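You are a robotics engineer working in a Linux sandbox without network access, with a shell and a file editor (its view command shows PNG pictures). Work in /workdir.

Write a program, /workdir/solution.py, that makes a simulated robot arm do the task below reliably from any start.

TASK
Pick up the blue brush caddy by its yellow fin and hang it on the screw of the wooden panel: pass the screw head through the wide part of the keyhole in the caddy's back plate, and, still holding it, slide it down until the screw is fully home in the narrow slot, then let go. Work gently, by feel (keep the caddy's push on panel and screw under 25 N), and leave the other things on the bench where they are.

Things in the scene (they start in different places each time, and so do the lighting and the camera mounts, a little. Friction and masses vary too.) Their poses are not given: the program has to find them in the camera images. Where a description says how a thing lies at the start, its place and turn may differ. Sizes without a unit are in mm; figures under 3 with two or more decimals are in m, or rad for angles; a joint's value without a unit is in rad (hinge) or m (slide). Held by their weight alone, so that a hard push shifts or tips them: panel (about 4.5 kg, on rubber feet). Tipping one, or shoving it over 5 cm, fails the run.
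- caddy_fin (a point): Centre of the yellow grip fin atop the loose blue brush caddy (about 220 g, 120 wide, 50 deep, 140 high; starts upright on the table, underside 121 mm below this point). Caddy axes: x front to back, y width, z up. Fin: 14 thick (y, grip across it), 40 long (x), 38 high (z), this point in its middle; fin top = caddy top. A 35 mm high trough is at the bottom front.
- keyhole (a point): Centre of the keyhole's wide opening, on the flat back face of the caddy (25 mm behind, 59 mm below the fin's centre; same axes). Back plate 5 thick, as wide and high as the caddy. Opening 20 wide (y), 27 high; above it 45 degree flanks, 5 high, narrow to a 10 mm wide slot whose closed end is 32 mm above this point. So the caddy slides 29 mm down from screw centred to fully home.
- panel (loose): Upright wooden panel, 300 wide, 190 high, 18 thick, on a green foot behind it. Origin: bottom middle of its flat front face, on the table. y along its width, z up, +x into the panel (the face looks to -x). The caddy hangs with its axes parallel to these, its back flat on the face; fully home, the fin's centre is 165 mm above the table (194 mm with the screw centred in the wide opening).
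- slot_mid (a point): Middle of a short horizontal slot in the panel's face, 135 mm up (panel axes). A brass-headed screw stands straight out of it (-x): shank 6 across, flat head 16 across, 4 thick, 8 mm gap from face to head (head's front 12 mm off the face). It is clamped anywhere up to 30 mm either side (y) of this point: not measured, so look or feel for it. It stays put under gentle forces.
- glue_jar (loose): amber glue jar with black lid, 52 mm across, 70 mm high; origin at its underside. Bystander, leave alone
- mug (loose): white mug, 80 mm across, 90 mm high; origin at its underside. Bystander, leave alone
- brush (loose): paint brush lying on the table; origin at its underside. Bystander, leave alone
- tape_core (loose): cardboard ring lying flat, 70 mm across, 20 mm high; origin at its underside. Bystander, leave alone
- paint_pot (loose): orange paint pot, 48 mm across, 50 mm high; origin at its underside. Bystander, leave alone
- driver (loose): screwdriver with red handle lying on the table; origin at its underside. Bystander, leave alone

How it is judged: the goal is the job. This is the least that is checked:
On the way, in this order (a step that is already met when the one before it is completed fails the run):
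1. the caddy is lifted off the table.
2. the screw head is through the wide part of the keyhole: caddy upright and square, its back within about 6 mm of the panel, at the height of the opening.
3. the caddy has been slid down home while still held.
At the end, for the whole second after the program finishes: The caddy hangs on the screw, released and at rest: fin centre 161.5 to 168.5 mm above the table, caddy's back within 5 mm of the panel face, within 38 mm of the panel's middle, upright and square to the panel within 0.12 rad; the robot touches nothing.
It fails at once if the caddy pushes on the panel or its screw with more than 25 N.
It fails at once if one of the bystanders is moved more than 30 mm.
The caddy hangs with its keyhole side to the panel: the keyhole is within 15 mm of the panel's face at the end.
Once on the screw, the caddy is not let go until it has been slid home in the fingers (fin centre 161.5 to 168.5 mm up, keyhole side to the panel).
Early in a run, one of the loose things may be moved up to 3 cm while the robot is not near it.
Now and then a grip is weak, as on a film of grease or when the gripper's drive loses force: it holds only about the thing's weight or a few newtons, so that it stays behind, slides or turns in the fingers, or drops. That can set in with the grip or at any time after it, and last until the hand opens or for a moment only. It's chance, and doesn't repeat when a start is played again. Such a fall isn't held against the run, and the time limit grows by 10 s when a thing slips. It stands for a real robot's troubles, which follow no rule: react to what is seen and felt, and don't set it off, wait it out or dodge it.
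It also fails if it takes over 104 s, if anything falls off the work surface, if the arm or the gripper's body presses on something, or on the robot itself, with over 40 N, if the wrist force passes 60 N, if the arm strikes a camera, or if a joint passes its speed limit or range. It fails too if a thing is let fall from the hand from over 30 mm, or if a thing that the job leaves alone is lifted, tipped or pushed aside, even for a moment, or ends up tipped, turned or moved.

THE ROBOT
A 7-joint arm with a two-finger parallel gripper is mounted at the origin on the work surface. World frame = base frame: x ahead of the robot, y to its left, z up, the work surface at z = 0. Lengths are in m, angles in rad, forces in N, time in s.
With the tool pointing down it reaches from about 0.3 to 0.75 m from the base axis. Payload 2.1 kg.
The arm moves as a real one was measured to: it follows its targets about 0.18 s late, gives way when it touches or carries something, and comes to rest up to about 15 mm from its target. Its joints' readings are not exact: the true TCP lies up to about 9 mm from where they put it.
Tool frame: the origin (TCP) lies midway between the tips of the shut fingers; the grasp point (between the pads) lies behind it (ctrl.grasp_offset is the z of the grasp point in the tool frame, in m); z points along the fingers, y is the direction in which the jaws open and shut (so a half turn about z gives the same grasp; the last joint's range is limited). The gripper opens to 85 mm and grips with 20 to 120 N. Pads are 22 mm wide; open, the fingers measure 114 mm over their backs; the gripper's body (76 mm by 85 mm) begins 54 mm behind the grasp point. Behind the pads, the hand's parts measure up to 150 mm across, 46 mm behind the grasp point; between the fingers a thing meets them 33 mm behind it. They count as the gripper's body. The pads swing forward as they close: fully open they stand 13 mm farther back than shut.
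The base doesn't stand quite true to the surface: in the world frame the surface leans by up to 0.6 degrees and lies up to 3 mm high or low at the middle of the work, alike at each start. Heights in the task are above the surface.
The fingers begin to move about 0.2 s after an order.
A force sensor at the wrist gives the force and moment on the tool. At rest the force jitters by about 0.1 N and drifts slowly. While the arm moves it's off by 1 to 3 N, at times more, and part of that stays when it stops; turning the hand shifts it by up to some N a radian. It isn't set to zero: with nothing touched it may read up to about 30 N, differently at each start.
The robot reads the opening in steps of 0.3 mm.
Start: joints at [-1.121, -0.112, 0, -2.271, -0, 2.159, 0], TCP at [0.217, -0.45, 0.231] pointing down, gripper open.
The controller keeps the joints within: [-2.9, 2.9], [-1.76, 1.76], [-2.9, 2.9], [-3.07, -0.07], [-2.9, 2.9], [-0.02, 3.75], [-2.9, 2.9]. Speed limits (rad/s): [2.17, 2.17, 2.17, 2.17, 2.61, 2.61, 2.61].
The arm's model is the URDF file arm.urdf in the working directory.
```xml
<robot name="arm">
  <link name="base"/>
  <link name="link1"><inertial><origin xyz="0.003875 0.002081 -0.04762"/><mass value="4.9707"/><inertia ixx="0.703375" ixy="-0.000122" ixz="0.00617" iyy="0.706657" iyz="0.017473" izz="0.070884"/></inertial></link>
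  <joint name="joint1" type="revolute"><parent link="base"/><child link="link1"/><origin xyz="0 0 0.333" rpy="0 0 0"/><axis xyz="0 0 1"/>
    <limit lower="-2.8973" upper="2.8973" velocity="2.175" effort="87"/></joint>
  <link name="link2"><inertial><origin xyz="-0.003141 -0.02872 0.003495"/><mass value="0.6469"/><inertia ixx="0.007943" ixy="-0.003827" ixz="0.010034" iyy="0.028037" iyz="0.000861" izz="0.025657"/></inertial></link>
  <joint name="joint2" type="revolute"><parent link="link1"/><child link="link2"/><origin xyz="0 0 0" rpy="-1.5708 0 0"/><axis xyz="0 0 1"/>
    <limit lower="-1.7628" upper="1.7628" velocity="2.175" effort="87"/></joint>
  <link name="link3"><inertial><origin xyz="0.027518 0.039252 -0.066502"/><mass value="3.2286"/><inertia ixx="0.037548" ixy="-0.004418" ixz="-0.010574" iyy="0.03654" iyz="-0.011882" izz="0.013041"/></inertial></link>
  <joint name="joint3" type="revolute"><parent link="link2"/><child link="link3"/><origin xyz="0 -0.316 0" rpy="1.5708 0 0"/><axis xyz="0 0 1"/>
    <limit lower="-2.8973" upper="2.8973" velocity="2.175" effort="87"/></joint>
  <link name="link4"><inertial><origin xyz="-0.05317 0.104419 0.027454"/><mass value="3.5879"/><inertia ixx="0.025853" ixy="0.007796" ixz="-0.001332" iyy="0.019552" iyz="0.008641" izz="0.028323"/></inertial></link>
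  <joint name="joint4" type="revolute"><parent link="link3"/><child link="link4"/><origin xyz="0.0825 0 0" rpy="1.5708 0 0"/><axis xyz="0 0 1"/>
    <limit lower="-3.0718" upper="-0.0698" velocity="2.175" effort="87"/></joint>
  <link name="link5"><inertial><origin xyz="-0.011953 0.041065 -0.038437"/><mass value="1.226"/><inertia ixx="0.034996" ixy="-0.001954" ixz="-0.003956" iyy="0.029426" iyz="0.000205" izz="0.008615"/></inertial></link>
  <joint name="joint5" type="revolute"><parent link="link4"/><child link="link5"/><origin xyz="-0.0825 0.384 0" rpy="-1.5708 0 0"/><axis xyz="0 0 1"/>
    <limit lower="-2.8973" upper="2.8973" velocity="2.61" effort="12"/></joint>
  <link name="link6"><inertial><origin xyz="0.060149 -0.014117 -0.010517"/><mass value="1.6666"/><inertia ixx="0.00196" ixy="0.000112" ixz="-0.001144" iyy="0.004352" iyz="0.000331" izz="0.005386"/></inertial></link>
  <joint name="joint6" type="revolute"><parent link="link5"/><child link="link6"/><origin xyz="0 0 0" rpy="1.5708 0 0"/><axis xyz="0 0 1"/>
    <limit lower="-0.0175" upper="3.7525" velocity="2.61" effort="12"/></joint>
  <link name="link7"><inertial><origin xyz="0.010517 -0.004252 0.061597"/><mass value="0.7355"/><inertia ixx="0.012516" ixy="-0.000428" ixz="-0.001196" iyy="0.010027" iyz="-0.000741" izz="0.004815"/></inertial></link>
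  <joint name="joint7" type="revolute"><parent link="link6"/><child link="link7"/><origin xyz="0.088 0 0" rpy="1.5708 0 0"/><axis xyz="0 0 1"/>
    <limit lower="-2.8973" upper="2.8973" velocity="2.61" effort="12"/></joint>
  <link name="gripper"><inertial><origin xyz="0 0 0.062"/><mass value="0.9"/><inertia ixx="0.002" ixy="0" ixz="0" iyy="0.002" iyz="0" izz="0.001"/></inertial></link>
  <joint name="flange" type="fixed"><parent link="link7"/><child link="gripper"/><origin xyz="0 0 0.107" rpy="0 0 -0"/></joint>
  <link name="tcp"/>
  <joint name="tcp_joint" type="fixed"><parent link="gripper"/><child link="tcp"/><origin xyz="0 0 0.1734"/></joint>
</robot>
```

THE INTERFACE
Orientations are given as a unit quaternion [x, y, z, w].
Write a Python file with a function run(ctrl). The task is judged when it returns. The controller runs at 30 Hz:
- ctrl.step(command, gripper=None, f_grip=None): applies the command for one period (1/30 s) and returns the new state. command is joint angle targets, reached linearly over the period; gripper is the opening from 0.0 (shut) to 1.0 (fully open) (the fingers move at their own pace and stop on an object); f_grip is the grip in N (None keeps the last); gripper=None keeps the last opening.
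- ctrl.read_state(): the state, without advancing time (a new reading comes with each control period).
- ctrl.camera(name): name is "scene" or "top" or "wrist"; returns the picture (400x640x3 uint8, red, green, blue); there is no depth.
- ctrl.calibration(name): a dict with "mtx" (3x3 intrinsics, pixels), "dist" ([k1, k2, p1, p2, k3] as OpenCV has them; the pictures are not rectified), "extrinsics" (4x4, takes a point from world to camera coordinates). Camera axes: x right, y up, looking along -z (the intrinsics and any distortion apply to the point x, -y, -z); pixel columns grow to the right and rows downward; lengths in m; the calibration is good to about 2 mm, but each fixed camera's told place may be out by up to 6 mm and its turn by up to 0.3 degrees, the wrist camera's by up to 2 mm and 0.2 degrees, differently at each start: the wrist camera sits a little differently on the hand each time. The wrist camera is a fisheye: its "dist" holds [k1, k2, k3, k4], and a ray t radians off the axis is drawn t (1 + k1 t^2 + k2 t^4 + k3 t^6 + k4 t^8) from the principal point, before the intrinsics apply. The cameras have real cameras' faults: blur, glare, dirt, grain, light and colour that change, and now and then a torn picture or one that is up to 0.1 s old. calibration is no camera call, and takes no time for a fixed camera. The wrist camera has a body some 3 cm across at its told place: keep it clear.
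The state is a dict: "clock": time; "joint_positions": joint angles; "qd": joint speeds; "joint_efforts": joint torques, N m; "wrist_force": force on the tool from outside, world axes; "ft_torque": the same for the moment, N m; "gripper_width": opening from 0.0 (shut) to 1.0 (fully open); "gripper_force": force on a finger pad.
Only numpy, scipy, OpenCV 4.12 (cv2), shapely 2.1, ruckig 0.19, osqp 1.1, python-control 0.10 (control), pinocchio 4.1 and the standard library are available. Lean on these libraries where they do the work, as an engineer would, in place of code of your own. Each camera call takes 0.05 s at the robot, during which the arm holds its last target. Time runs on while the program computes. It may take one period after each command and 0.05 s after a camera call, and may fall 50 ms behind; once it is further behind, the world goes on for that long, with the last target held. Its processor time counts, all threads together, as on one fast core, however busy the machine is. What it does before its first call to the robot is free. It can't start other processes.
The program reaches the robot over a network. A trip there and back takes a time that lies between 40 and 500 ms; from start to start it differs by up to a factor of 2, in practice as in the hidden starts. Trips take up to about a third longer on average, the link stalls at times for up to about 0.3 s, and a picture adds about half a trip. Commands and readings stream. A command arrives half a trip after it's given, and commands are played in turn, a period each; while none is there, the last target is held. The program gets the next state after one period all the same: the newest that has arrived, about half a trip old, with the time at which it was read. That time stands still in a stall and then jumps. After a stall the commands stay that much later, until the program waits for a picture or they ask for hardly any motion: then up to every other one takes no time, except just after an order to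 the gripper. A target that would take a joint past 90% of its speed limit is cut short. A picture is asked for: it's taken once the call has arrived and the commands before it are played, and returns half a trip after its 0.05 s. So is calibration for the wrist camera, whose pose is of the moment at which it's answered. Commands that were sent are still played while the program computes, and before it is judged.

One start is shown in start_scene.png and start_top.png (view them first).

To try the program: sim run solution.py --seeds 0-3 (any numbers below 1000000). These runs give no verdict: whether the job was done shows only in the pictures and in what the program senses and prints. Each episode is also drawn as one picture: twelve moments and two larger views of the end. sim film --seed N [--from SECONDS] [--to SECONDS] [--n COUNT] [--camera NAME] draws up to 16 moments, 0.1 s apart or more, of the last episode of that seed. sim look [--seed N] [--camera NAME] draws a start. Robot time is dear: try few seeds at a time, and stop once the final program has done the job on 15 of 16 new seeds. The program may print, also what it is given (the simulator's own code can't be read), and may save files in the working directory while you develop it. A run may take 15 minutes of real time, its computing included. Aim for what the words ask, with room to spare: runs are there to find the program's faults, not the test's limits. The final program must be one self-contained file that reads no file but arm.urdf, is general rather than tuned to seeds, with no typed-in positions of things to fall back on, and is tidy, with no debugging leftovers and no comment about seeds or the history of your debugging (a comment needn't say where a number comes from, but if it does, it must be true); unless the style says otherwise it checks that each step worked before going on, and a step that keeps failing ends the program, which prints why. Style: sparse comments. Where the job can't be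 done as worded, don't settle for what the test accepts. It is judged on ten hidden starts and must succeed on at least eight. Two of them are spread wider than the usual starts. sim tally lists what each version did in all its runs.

View /workdir/start_scene.png

View /workdir/start_top.png

```bash
cd /workdir; ls -la; sim --help; nproc; python --version
```

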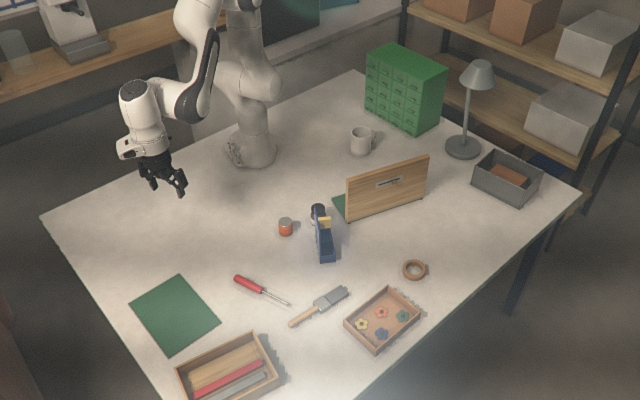

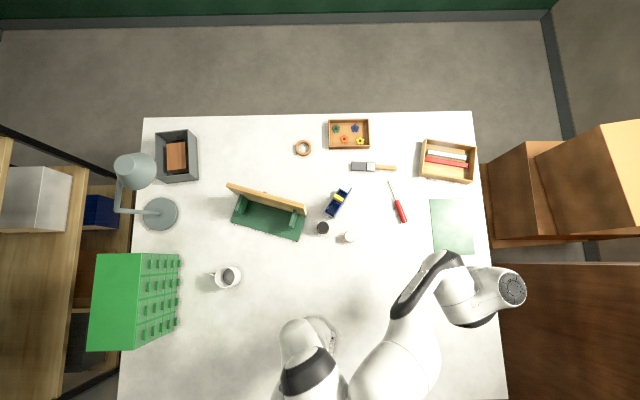

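```text
total 664
drwxr-xr-x  3 agent agent   4096 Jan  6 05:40 .
drwxr-xr-x 23 root  root    4096 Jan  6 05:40 ..
-rw-r--r--  1 agent agent   3563 Jan  1  1970 arm.urdf
drwxr-xr-x  2 agent agent   4096 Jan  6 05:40 pics
-rw-r--r--  1 agent agent 358035 Jan  1  1970 start_scene.png
-rw-r--r--  1 agent agent 299058 Jan  1  1970 start_top.png
usage: sim [-h] {run,look,film,tally} ...

positional arguments:
  {run,look,film,tally}

options:
  -h, --help            show this help message and exit
4
Python 3.13.15
```

```bash
cd /workdir; for c in run look film tally; do sim $c --help; done; ls pics; for s in 0 1 2 3 4 5; do sim look --seed $s; done; ls pics
```

```text
usage: sim run [-h] [--seeds SEEDS] [--film] program

positional arguments:
  program

options:
  -h, --help     show this help message and exit
  --seeds SEEDS
  --film
usage: sim look [-h] [--seed SEED] [--camera CAMERA]

options:
  -h, --help       show this help message and exit
  --seed SEED
  --camera CAMERA
usage: sim film [-h] [--seed SEED] [--from START] [--to STOP] [--n N]
                [--camera CAMERA]

options:
  -h, --help       show this help message and exit
  --seed SEED
  --from START
  --to STOP
  --n N
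  --camera CAMERA
usage: sim tally [-h] [program]

positional arguments:
  program

options:
  -h, --help  show this help message and exit
picture: /workdir/pics/look_1.png
picture: /workdir/pics/look_2.png
picture: /workdir/pics/look_3.png
picture: /workdir/pics/look_4.png
picture: /workdir/pics/look_5.png
picture: /workdir/pics/look_6.png
look_1.png
look_2.png
look_3.png
look_4.png
look_5.png
look_6.png
```

```bash
cd /workdir; python -c "
import cv2,numpy as np
a=[cv2.imread(f'pics/look_{i}.png') for i in range(1,7)];print(a[0].shape)
cv2.imwrite('m.png',np.vstack([np.hstack(a[i:i+2]) for i in (0,2,4)]))"
```

View /workdir/m.png

```text
(400, 640, 3)
```

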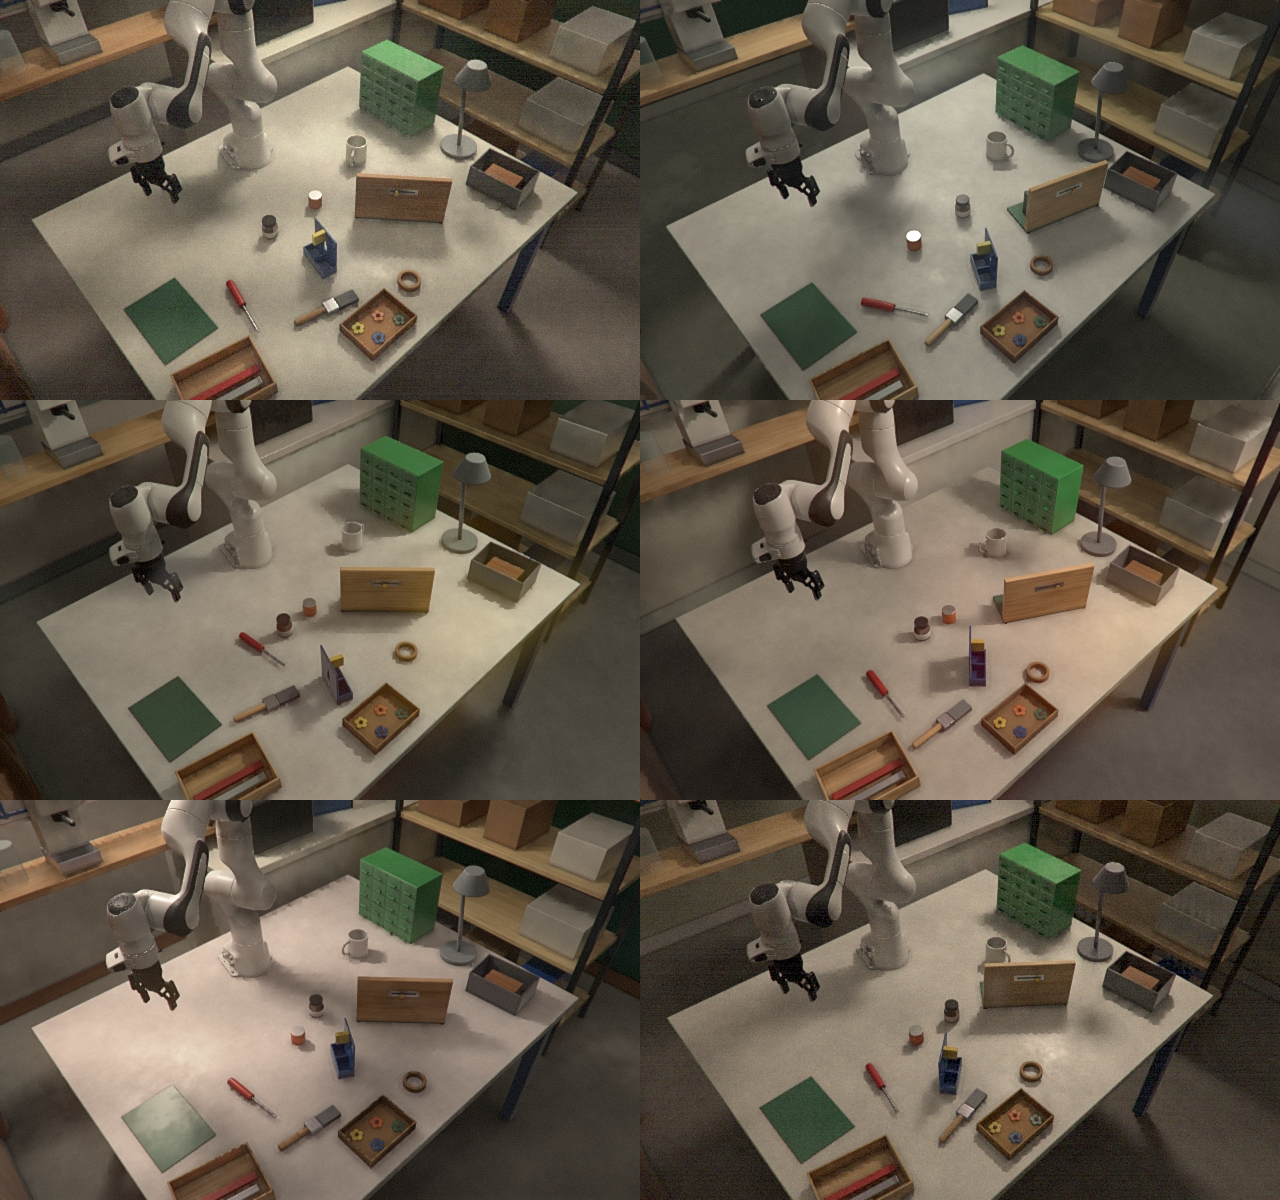

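```bash
cd /workdir; mkdir -p d; cat > p0.py <<'E'
import numpy as np, pickle, cv2, time, pinocchio as pin
np.set_printoptions(precision=4,suppress=True)
def run(ctrl):
    print([a for a in dir(ctrl) if not a.startswith('_')], ctrl.grasp_offset)
    s=ctrl.read_state(); print(s)
    D={}
    for n in ('scene','top','wrist'):
        D[n]=(ctrl.camera(n),ctrl.calibration(n)); print(n,D[n][1],ctrl.read_state()['clock'])
    m=pin.buildModelFromUrdf('arm.urdf');d=m.createData()
    pin.framesForwardKinematics(m,d,np.array(s['joint_positions']))
    T=d.oMf[m.getFrameId('tcp')].homogeneous
    print(T, np.linalg.inv(T)@np.linalg.inv(D['wrist'][1]['extrinsics']))
    pickle.dump(D,open('d/p0_%d.pkl'%(time.time()*1000),'wb'))
E
sim run p0.py --seeds 0; ls d; for s in 0 1 2 3 4 5; do sim look --seed $s --camera top; done; sim look --seed 0 --camera wrist
```

```text
seed 0: ran (2.36 s)
  peaks (forces smoothed over 0.04 s; joint_speed as a share of its limit): {'wrist_N': 0.11, 'joint_speed': 0.0}
  printed:
    ['MotionError', 'calibration', 'camera', 'grasp_offset', 'read_state', 'step'] -0.0187
    {'clock': 0.0, 'joint_positions': array([-1.121 , -0.1128,  0.    , -2.2702, -0.    ,  2.1591,  0.    ]), 'qd': array([-0.0034, -0.0008, -0.0025,  0.0008,  0.0019,  0.0053,  0.0007]), 'joint_efforts': array([  0.0648, -26.0113,  -0.0158,  22.1836,   0.5772,   2.3886,
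             0.1693]), 'wrist_force': array([ 3.0022,  5.6107, -9.3877]), 'ft_torque': array([ 0.1698, -0.01  ,  0.047 ]), 'gripper_force': 0.0, 'gripper_width': 0.9999999999999999}
    scene {'mtx': array([[502.8889,   0.    , 334.5   ],
           [  0.    , 502.8889, 212.0556],
           [  0.    ,   0.    ,   1.    ]]), 'dist': array([-0.0103,  0.    ,  0.    ,  0.    ,  0.    ]), 'extrinsics': array([[ 0.682 ,  0.7313, -0.0022, -0.3176],
           [-0.5223,  0.4892,  0.6985,  0.1962],
           [ 0.5119, -0.4752,  0.7156, -1.9422],
           [ 0.    ,  0.    ,  0.    ,  1.    ]])} 0.1917
    top {'mtx': array([[291.3   ,   0.    , 319.6556],
           [  0.    , 291.3   , 205.4889],
           [  0.    ,   0.    ,   1.    ]]), 'dist': array([0., 0., 0., 0., 0.]), 'extrinsics': array([[-0.026 , -0.9997,  0.003 , -0.0268],
           [ 0.979 , -0.0249,  0.2023, -0.5148],
           [-0.2021,  0.0082,  0.9793, -1.1421],
           [ 0.    ,  0.    ,  0.    ,  1.    ]])} 0.525
    wrist {'mtx': array([[248.172,   0.   , 319.1  ],
           [  0.   , 248.196, 208.336],
           [  0.   ,   0.   ,   1.   ]]), 'dist': array([-0.0225,  0.0023, -0.0018, -0.    ]), 'extrinsics': array([[ 0.9006,  0.4347,  0.0009, -0.02  ],
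           [-0.4178,  0.866 , -0.2748,  0.5176],
           [-0.1203,  0.2471,  0.9615, -0.2425],
           [ 0.    ,  0.    ,  0.    ,  1.    ]])} 0.9917
    [[ 0.4348 -0.9005  0.0008  0.2176]
     [-0.9005 -0.4348 -0.0016 -0.4506]
     [ 0.0017 -0.     -1.      0.2322]
     [ 0.      0.      0.      1.    ]] [[ 0.     -0.962  -0.2732 -0.0691]
     [-1.     -0.0003  0.0009 -0.0196]
     [-0.0009  0.2732 -0.962  -0.1434]
     [ 0.      0.      0.      1.    ]]
1 run
p0_1799214075458.pkl
picture: /workdir/pics/look_7.png
picture: /workdir/pics/look_8.png
picture: /workdir/pics/look_9.png
picture: /workdir/pics/look_10.png
picture: /workdir/pics/look_11.png
picture: /workdir/pics/look_12.png
picture: /workdir/pics/look_13.png
```

```bash
cd /workdir; python -c "
import cv2,numpy as np
a=[cv2.resize(cv2.imread(f'pics/look_{i}.png')[100:330,130:450],None,fx=2,fy=2,interpolation=cv2.INTER_CUBIC) for i in range(7,13)];print(a[0].shape)
cv2.imwrite('m.png',np.vstack([np.hstack(a[i:i+2]) for i in (0,2,4)]))"
```

View /workdir/m.png

View /workdir/pics/look_13.png

```text
(460, 640, 3)
```

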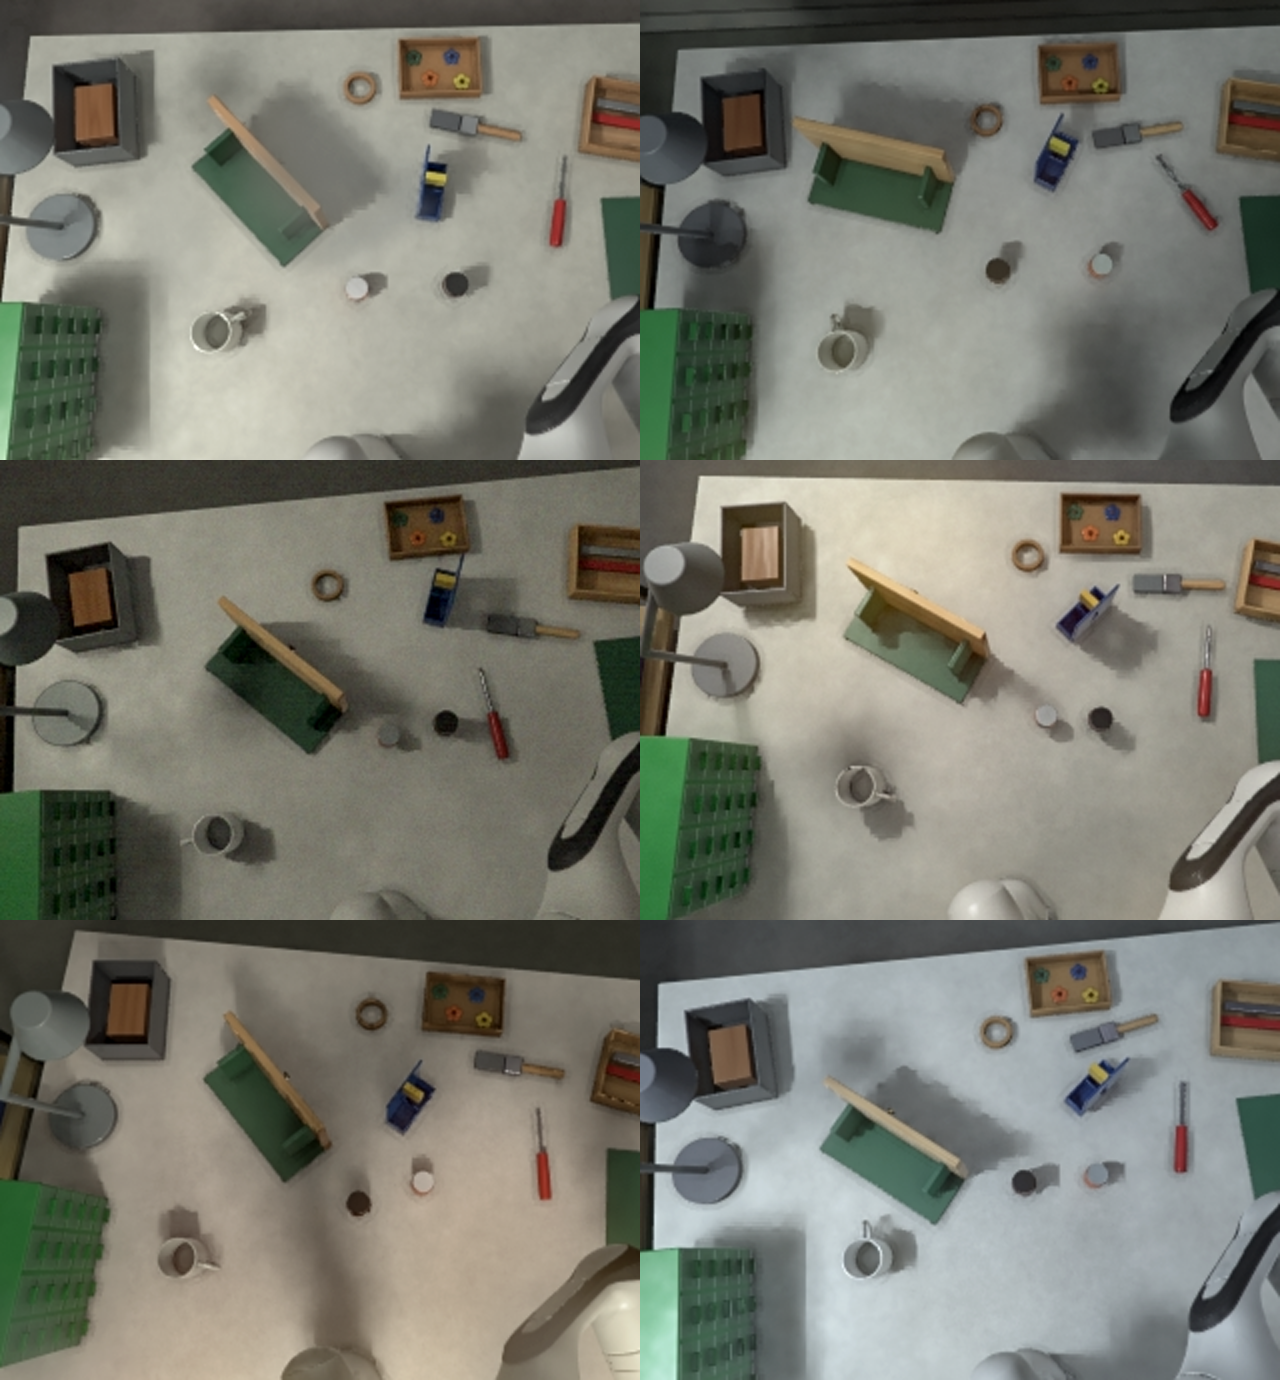

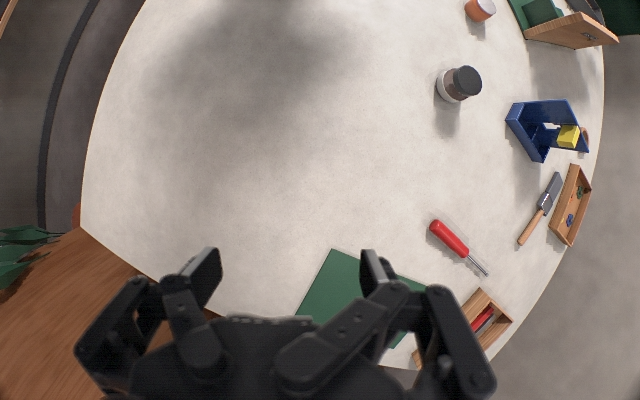

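```bash
cd /workdir; rm d/*; cat > p0.py <<'E'
import numpy as np, pickle, time
def run(ctrl):
    D={}
    for n in ('scene','top','wrist'):
        D[n]=(ctrl.camera(n),ctrl.calibration(n))
    D['s']=ctrl.read_state()
    f='d/p0_%d.pkl'%(time.time()*1000);print('FILE',f)
    pickle.dump(D,open(f,'wb'))
E
time sim run p0.py --seeds 0-15 > log; grep -E "^seed" log; python - <<'E'
import re,os
for s,f in re.findall(r'seed (\d+):.*?FILE (\S+)',open('log').read(),re.S): os.rename(f,f'd/fix{s}.pkl')
import pickle,cv2,numpy as np
a=[pickle.load(open(f'd/fix{i}.pkl','rb'))['top'][0][110:300,140:460,::-1] for i in range(16)]
cv2.imwrite('m.png',cv2.resize(np.vstack([np.hstack(a[i:i+4]) for i in (0,4,8,12)]),None,fx=1.4,fy=1.4))
E
```

View /workdir/m.png

```text
seed 0: ran (2.36 s)
seed 1: ran (1.95 s)
seed 2: ran (2.37 s)
seed 3: ran (2.07 s)
seed 4: ran (2.15 s)
seed 5: ran (2.23 s)
seed 6: ran (2.15 s)
seed 7: ran (2.37 s)
seed 8: ran (2.23 s)
seed 9: ran (1.97 s)
seed 10: ran (2.05 s)
seed 11: ran (2.1 s)
seed 12: ran (2.32 s)
seed 13: ran (2.09 s)
seed 14: ran (2.28 s)
seed 15: ran (1.96 s)

real	0m18.642s
user	0m0.015s
sys	0m0.014s
```

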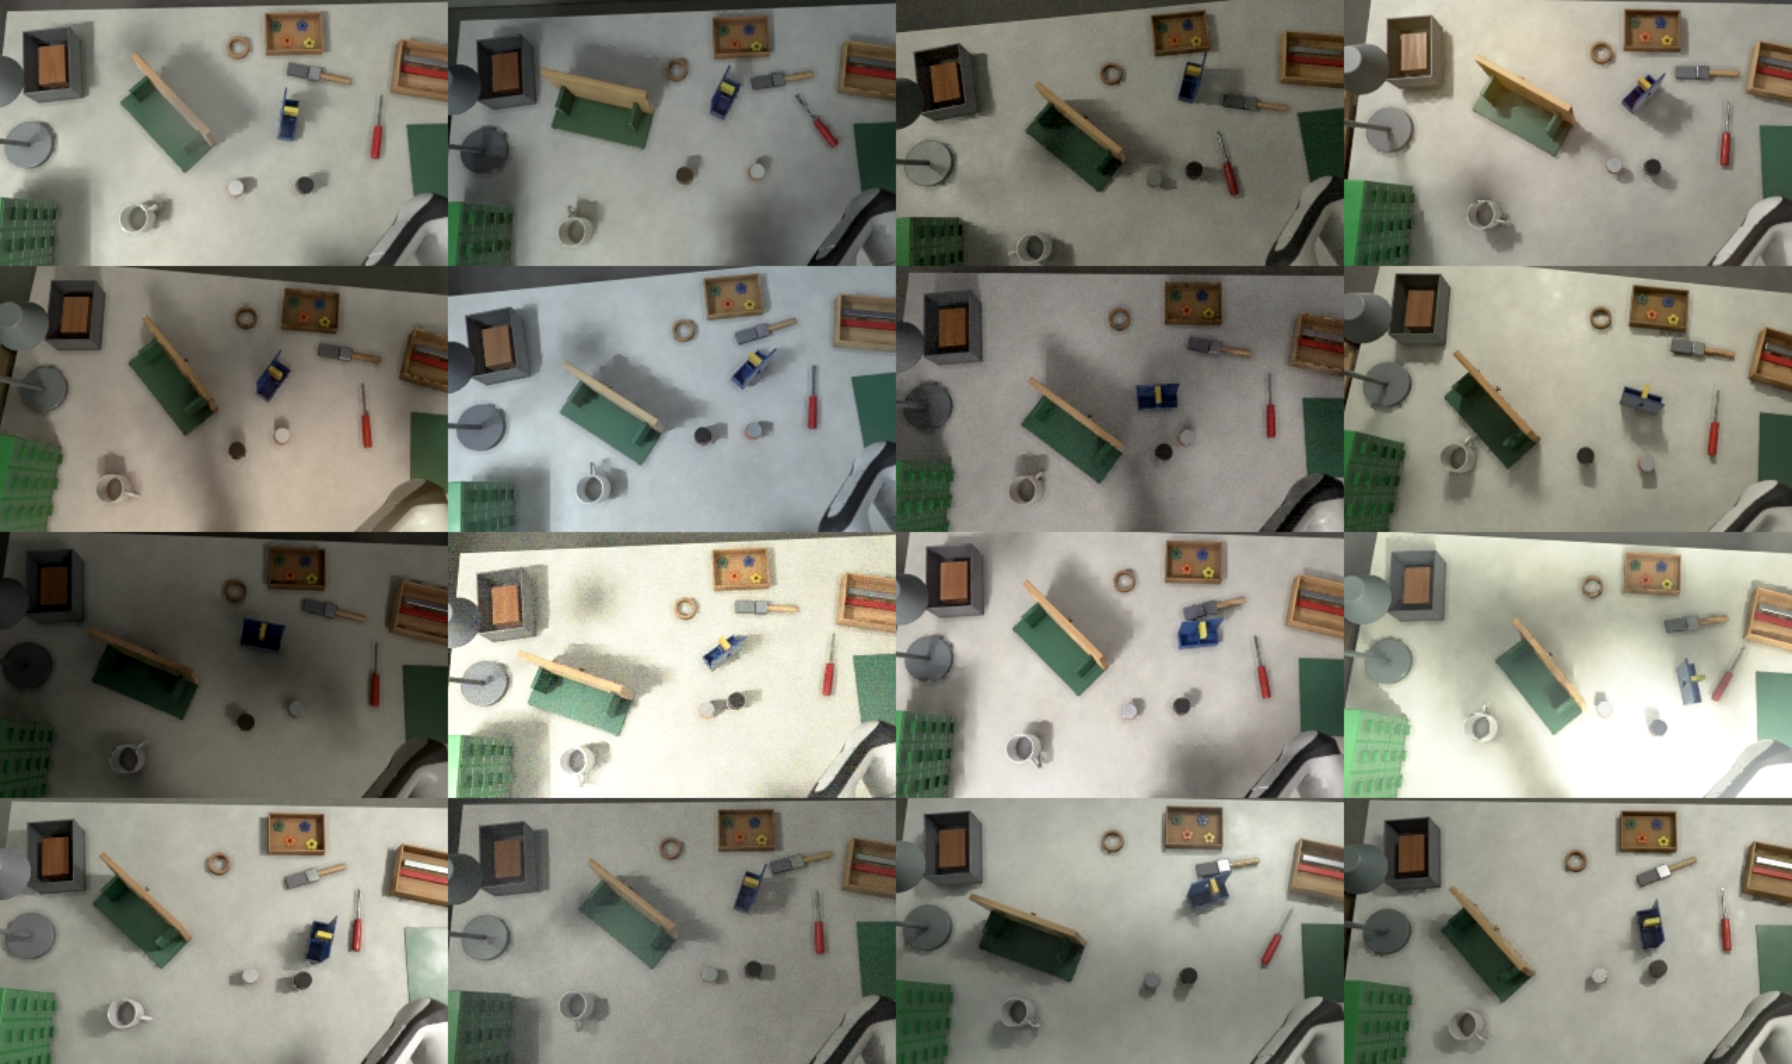

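```bash
cd /workdir; cat > base.py <<'E'
import cv2
import numpy as np
import pinocchio as pin
from scipy.spatial.transform import Rotation

cv2.setNumThreads(1)


def pose(xyz=(0, 0, 0), yaw=0.0):
    T = np.eye(4)
    T[:3, :3] = Rotation.from_rotvec([0, 0, yaw]).as_matrix()
    T[:3, 3] = xyz
    return T


def apply(T, p):
    return np.asarray(p) @ T[:3, :3].T + T[:3, 3]


def yaw_of(T):
    return np.arctan2(T[1, 0] - T[0, 1], T[0, 0] + T[1, 1])


inv = np.linalg.inv


class View:
    def __init__(self, image, calibration, fisheye):
        self.image = image
        self.K = np.array(calibration["mtx"])
        self.dist = np.array(calibration["dist"])
        self.E = np.diag([1.0, -1, -1, 1]) @ np.array(calibration["extrinsics"])
        self.eye = inv(self.E)[:3, 3]
        self.fisheye = fisheye

    def project(self, points):
        p = apply(self.E, points)
        x, y, z = p[..., 0], p[..., 1], p[..., 2]
        k = self.dist
        if self.fisheye:
            r = np.hypot(x, y) + 1e-12
            t = np.minimum(np.arctan2(r, z), 1.7)
            s = t * np.polyval([k[3], k[2], k[1], k[0], 1], t * t) / r
            u, v = x * s, y * s
        else:
            x, y = x / z, y / z
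            r2 = x * x + y * y
            s = np.polyval([k[4], k[1], k[0], 1], r2)
            u = x * s + 2 * k[2] * x * y + k[3] * (r2 + 2 * x * x)
            v = y * s + 2 * k[3] * x * y + k[2] * (r2 + 2 * y * y)
        return np.stack([self.K[0, 0] * u + self.K[0, 2], self.K[1, 1] * v + self.K[1, 2]], -1)


def sample(image, uv):
    flat = uv.reshape(-1, 2).astype(np.float32)
    n = len(flat)
    grid = np.zeros((-(-n // 1024) * 1024, 2), np.float32)
    grid[:n] = flat
    out = cv2.remap(image, grid.reshape(-1, 1024, 2), None, cv2.INTER_LINEAR)
    return out.reshape((-1,) + image.shape[2:])[:n].reshape(uv.shape[:-1] + image.shape[2:])
E
cat > t1.py <<'E'
from base import *
import pickle
def load(i):
    D=pickle.load(open(f'd/fix{i}.pkl','rb'));return {n:View(*D[n],n=='wrist') for n in ('scene','top','wrist')}
def rect(v,z,x0,x1,y0,y1,r=.001):
    X,Y=np.meshgrid(np.arange(x1,x0,-r),np.arange(y1,y0,-r),indexing='ij')
    return sample(v.image,v.project(np.stack([X,Y,X*0+z],-1)))
if __name__=='__main__':
    V=load(0)
    cv2.imwrite('m.png',np.hstack([rect(V['top'],z,.2,.8,-.3,.5) for z in (.01,.19)])[...,::-1])
    a=[load(i)['scene'].image[120:330,230:500,::-1] for i in range(16)]
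    cv2.imwrite('m2.png',cv2.resize(np.vstack([np.hstack(a[i:i+4]) for i in (0,4,8,12)]),None,fx=1.6,fy=1.6))
E
python t1.py
```

View /workdir/m.png

View /workdir/m2.png

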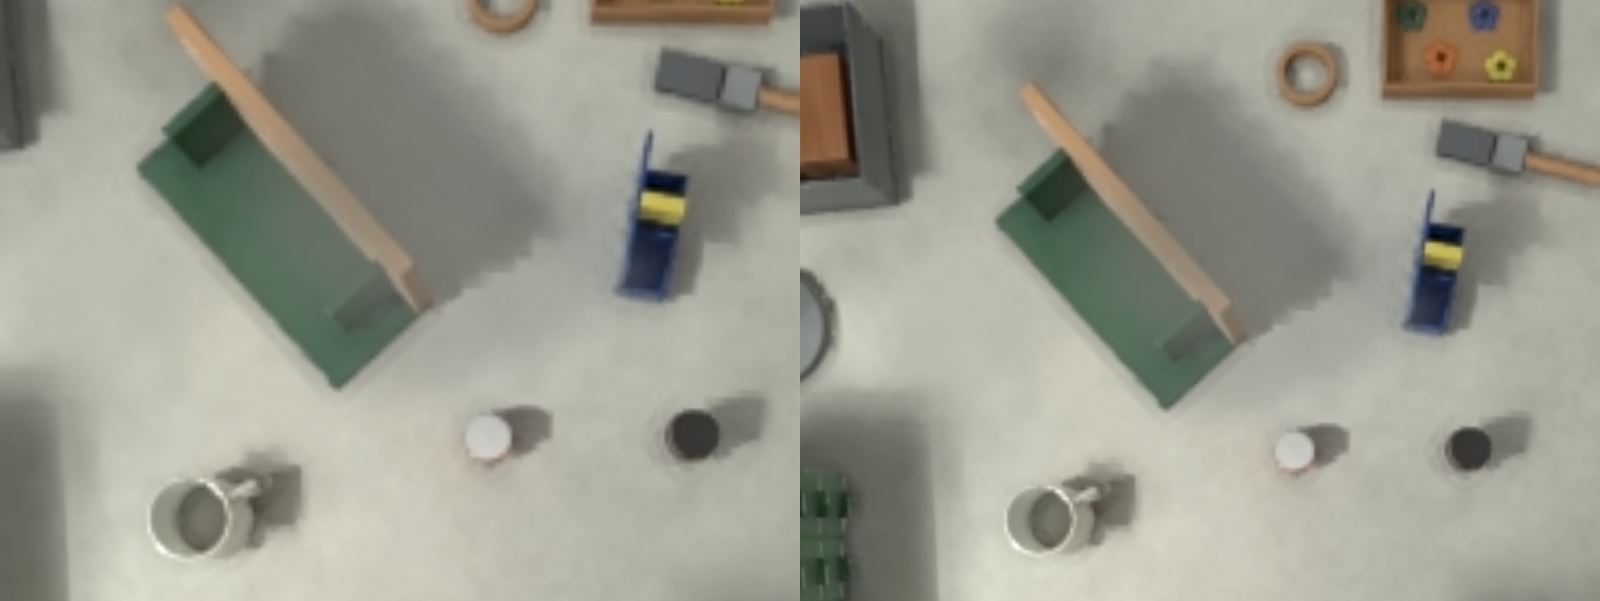

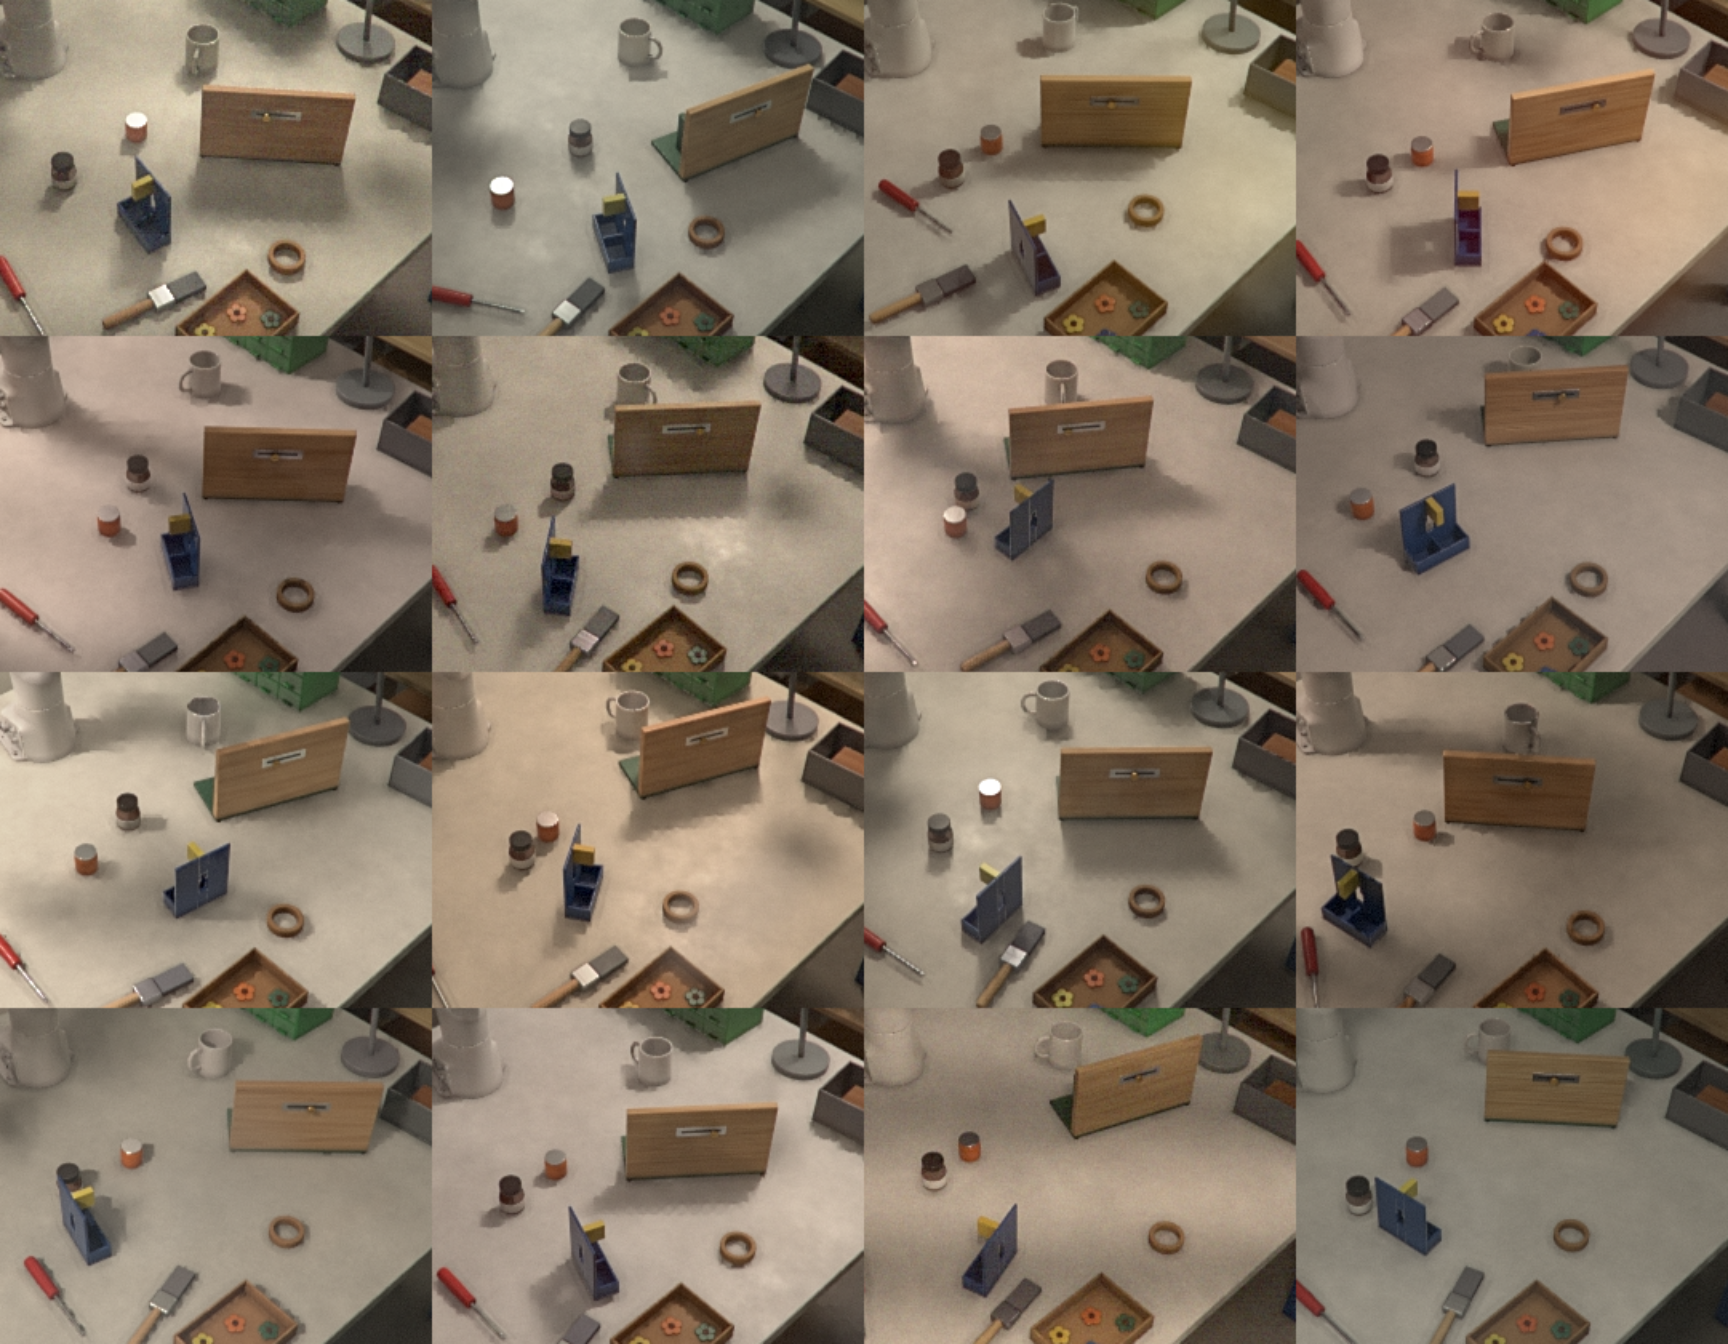

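```bash
cd /workdir; cat > coarse.py <<'E'
from base import *

BENCH = np.array([[0.15, -0.55], [0.90, 0.60]])
CELL = 0.005


def lattice(xs, ys, zs):
    return np.stack(np.meshgrid(xs, ys, zs, indexing="ij"), -1).reshape(-1, 3)


def ramp(v, low, high):
    return np.clip((v - low) / (high - low), 0, 1)


def colour_maps(view):
    image = cv2.GaussianBlur(view.image.astype(np.float32), (0, 0), 0.8)
    uv = view.project(lattice(np.linspace(0.25, 0.8, 25), np.linspace(-0.4, 0.4, 25), [0.0]))
    table = sample(image, uv)
    table = table[table.min(1) > 0]
    unclipped = table[table.max(1) < 245]
    white = np.median(unclipped if len(unclipped) > 30 else table, 0)
    r, g, b = np.moveaxis(np.log(image / white + 0.06), -1, 0)
    return {
        "blue": ramp(b - np.maximum(g, r - 0.1), 0.04, 0.25),
        "yellow": ramp(g - b, 0.2, 0.5) * ramp(g - b - 1.5 * (r - g), 0.0, 0.25),
        "wood": ramp(r - b, 0.12, 0.35) * ramp(r - g, 0.0, 0.08),
        "green": ramp(g - np.maximum(r, b - 0.05), 0.03, 0.15),
    }


def search(views, parts):
    """Best upright pose on the bench for parts given as (colour, points, weight, cameras)."""
    pad = 45
    xs, ys = (np.arange(BENCH[0, i] - pad * CELL, BENCH[1, i] + pad * CELL, CELL) for i in (0, 1))
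    maps = {name: colour_maps(view) for name, view in views.items()}
    pixels, layers = {}, []
    for colour, points, weight, cameras in parts:
        for z in np.unique(points[:, 2]):
            seen = []
            for name in cameras:
                if (name, z) not in pixels:
                    pixels[name, z] = views[name].project(lattice(xs, ys, [z]))
                seen.append(sample(maps[name][colour], pixels[name, z]).reshape(len(xs), len(ys)))
            layer = (np.mean(seen, 0) + np.min(seen, 0)) * (weight / len(points) / 2)
            layers.append((layer, points[points[:, 2] == z]))
    best = (-np.inf, None)
    for yaw in np.radians(np.arange(0, 360, 5)):
        score = np.zeros((len(xs) - 2 * pad, len(ys) - 2 * pad), np.float32)
        turn = pose(yaw=yaw)
        for layer, points in layers:
            for i, j in np.rint(apply(turn, points)[:, :2] / CELL).astype(int) + pad:
                score += layer[i:i + score.shape[0], j:j + score.shape[1]]
        i, j = np.unravel_index(score.argmax(), score.shape)
        if score[i, j] > best[0]:
            best = (score[i, j], pose([xs[i + pad], ys[j + pad], 0], yaw))
    return best

BOTH = ("top", "scene")
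mm = 1e-3
CADDY_COLOURS = [
    ("blue", lattice([22], [-57, -40, -25, 25, 40, 57], [15, 55, 95, 132]) * mm, 0.4, BOTH),
    ("blue", lattice([-22, 0], [-57, -30, 0, 30, 57], [15, 30]) * mm, 0.3, BOTH),
    ("yellow", lattice([-15, -5, 5, 12], [-3, 3], [132]) * mm, 0.3, BOTH),
]
PANEL_COLOURS = [
    ("wood", lattice([4, 14], np.linspace(-145, 145, 11), [185]) * mm, 0.35, BOTH),
    ("wood", lattice([2], np.linspace(-145, 145, 7), [15, 95, 170]) * mm, 0.35, ["scene"]),
    ("green", lattice([60, 95, 128], np.linspace(-143, 143, 7), [15]) * mm, 0.3, ["top"]),
]
E
cat > t2.py <<'E'
from coarse import *
from t1 import load
import time
def box(im,v,T,lo,hi,c,s=1):
    P=lattice(*zip(lo,hi))*mm
    for i in range(8):
        for k in (1,2,4):
            if not i&k:
                uv=(v.project(apply(T,np.linspace(P[i],P[i|k],12)))+.5)*s-.5
                cv2.polylines(im,[np.int32(uv*16)],False,c,1,cv2.LINE_AA,4)
if __name__=='__main__':
  a=[]
  for i in range(16):
    V=load(i);V.pop('wrist');t=time.process_time()
    sc,C=search(V,CADDY_COLOURS);sp,P=search(V,PANEL_COLOURS)
    print(i,round(sc,2),C[:2,3].round(3),np.degrees(yaw_of(C)).round(),round(sp,2),P[:2,3].round(3),np.degrees(yaw_of(P)).round(),time.process_time()-t)
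    im=cv2.resize(V['scene'].image,None,fx=1.6,fy=1.6)
    box(im,V['scene'],C,(20,-60,0),(25,60,140),(255,255,255),1.6);box(im,V['scene'],C,(-20,-7,102),(20,7,140),(255,0,0),1.6);box(im,V['scene'],P,(0,-150,0),(18,150,190),(255,255,255),1.6)
    a.append(im[192:528,368:800,::-1])
  cv2.imwrite('m.png',np.vstack([np.hstack(a[i:i+4]) for i in (0,4,8,12)]))
E
python t2.py
```

View /workdir/m.png

```text
0 0.55 [ 0.56 -0.15] 80.0 0.61 [0.605 0.165] 130.0 0.40568516999999993
1 0.49 [ 0.635 -0.11 ] 65.0 0.78 [0.65  0.255] 165.0 0.304568685
2 0.43 [ 0.67  -0.185] -115.0 0.94 [0.56 0.14] 135.0 0.2930432759999999
3 0.57 [ 0.63  -0.145] -130.0 0.7 [0.615 0.18 ] 155.0 0.29784569900000024
4 0.73 [ 0.585 -0.075] 55.0 0.92 [0.59  0.185] 135.0 0.30060011100000006
5 0.6 [ 0.59  -0.205] -135.0 0.77 [0.53 0.19] 140.0 0.2735656510000002
6 0.64 [ 0.52 -0.07] 10.0 0.78 [0.465 0.145] 145.0 0.28695576099999975
7 0.66 [ 0.535 -0.15 ] 170.0 0.87 [0.485 0.255] 140.0 0.27206229900000034
8 0.81 [ 0.605 -0.075] -10.0 0.8 [0.535 0.24 ] 160.0 0.31152434000000007
9 0.51 [ 0.565 -0.105] -140.0 0.66 [0.505 0.305] 160.0 0.30308221400000024
10 0.62 [ 0.59  -0.195] 10.0 0.81 [0.605 0.19 ] 140.0 0.3099198680000006
11 0.49 [ 0.475 -0.305] 100.0 0.68 [0.495 0.1  ] 135.0 0.2818207079999997
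12 0.68 [ 0.49 -0.24] -105.0 0.72 [0.605 0.255] 140.0 0.27927143500000007
13 0.55 [ 0.64  -0.175] -110.0 0.68 [0.595 0.15 ] 140.0 0.270719948
14 0.55 [ 0.615 -0.22 ] 20.0 0.88 [0.51 0.29] 160.0 0.2734985099999996
15 0.74 [ 0.515 -0.17 ] -80.0 0.91 [0.49  0.275] 135.0 0.2920843350000002
```

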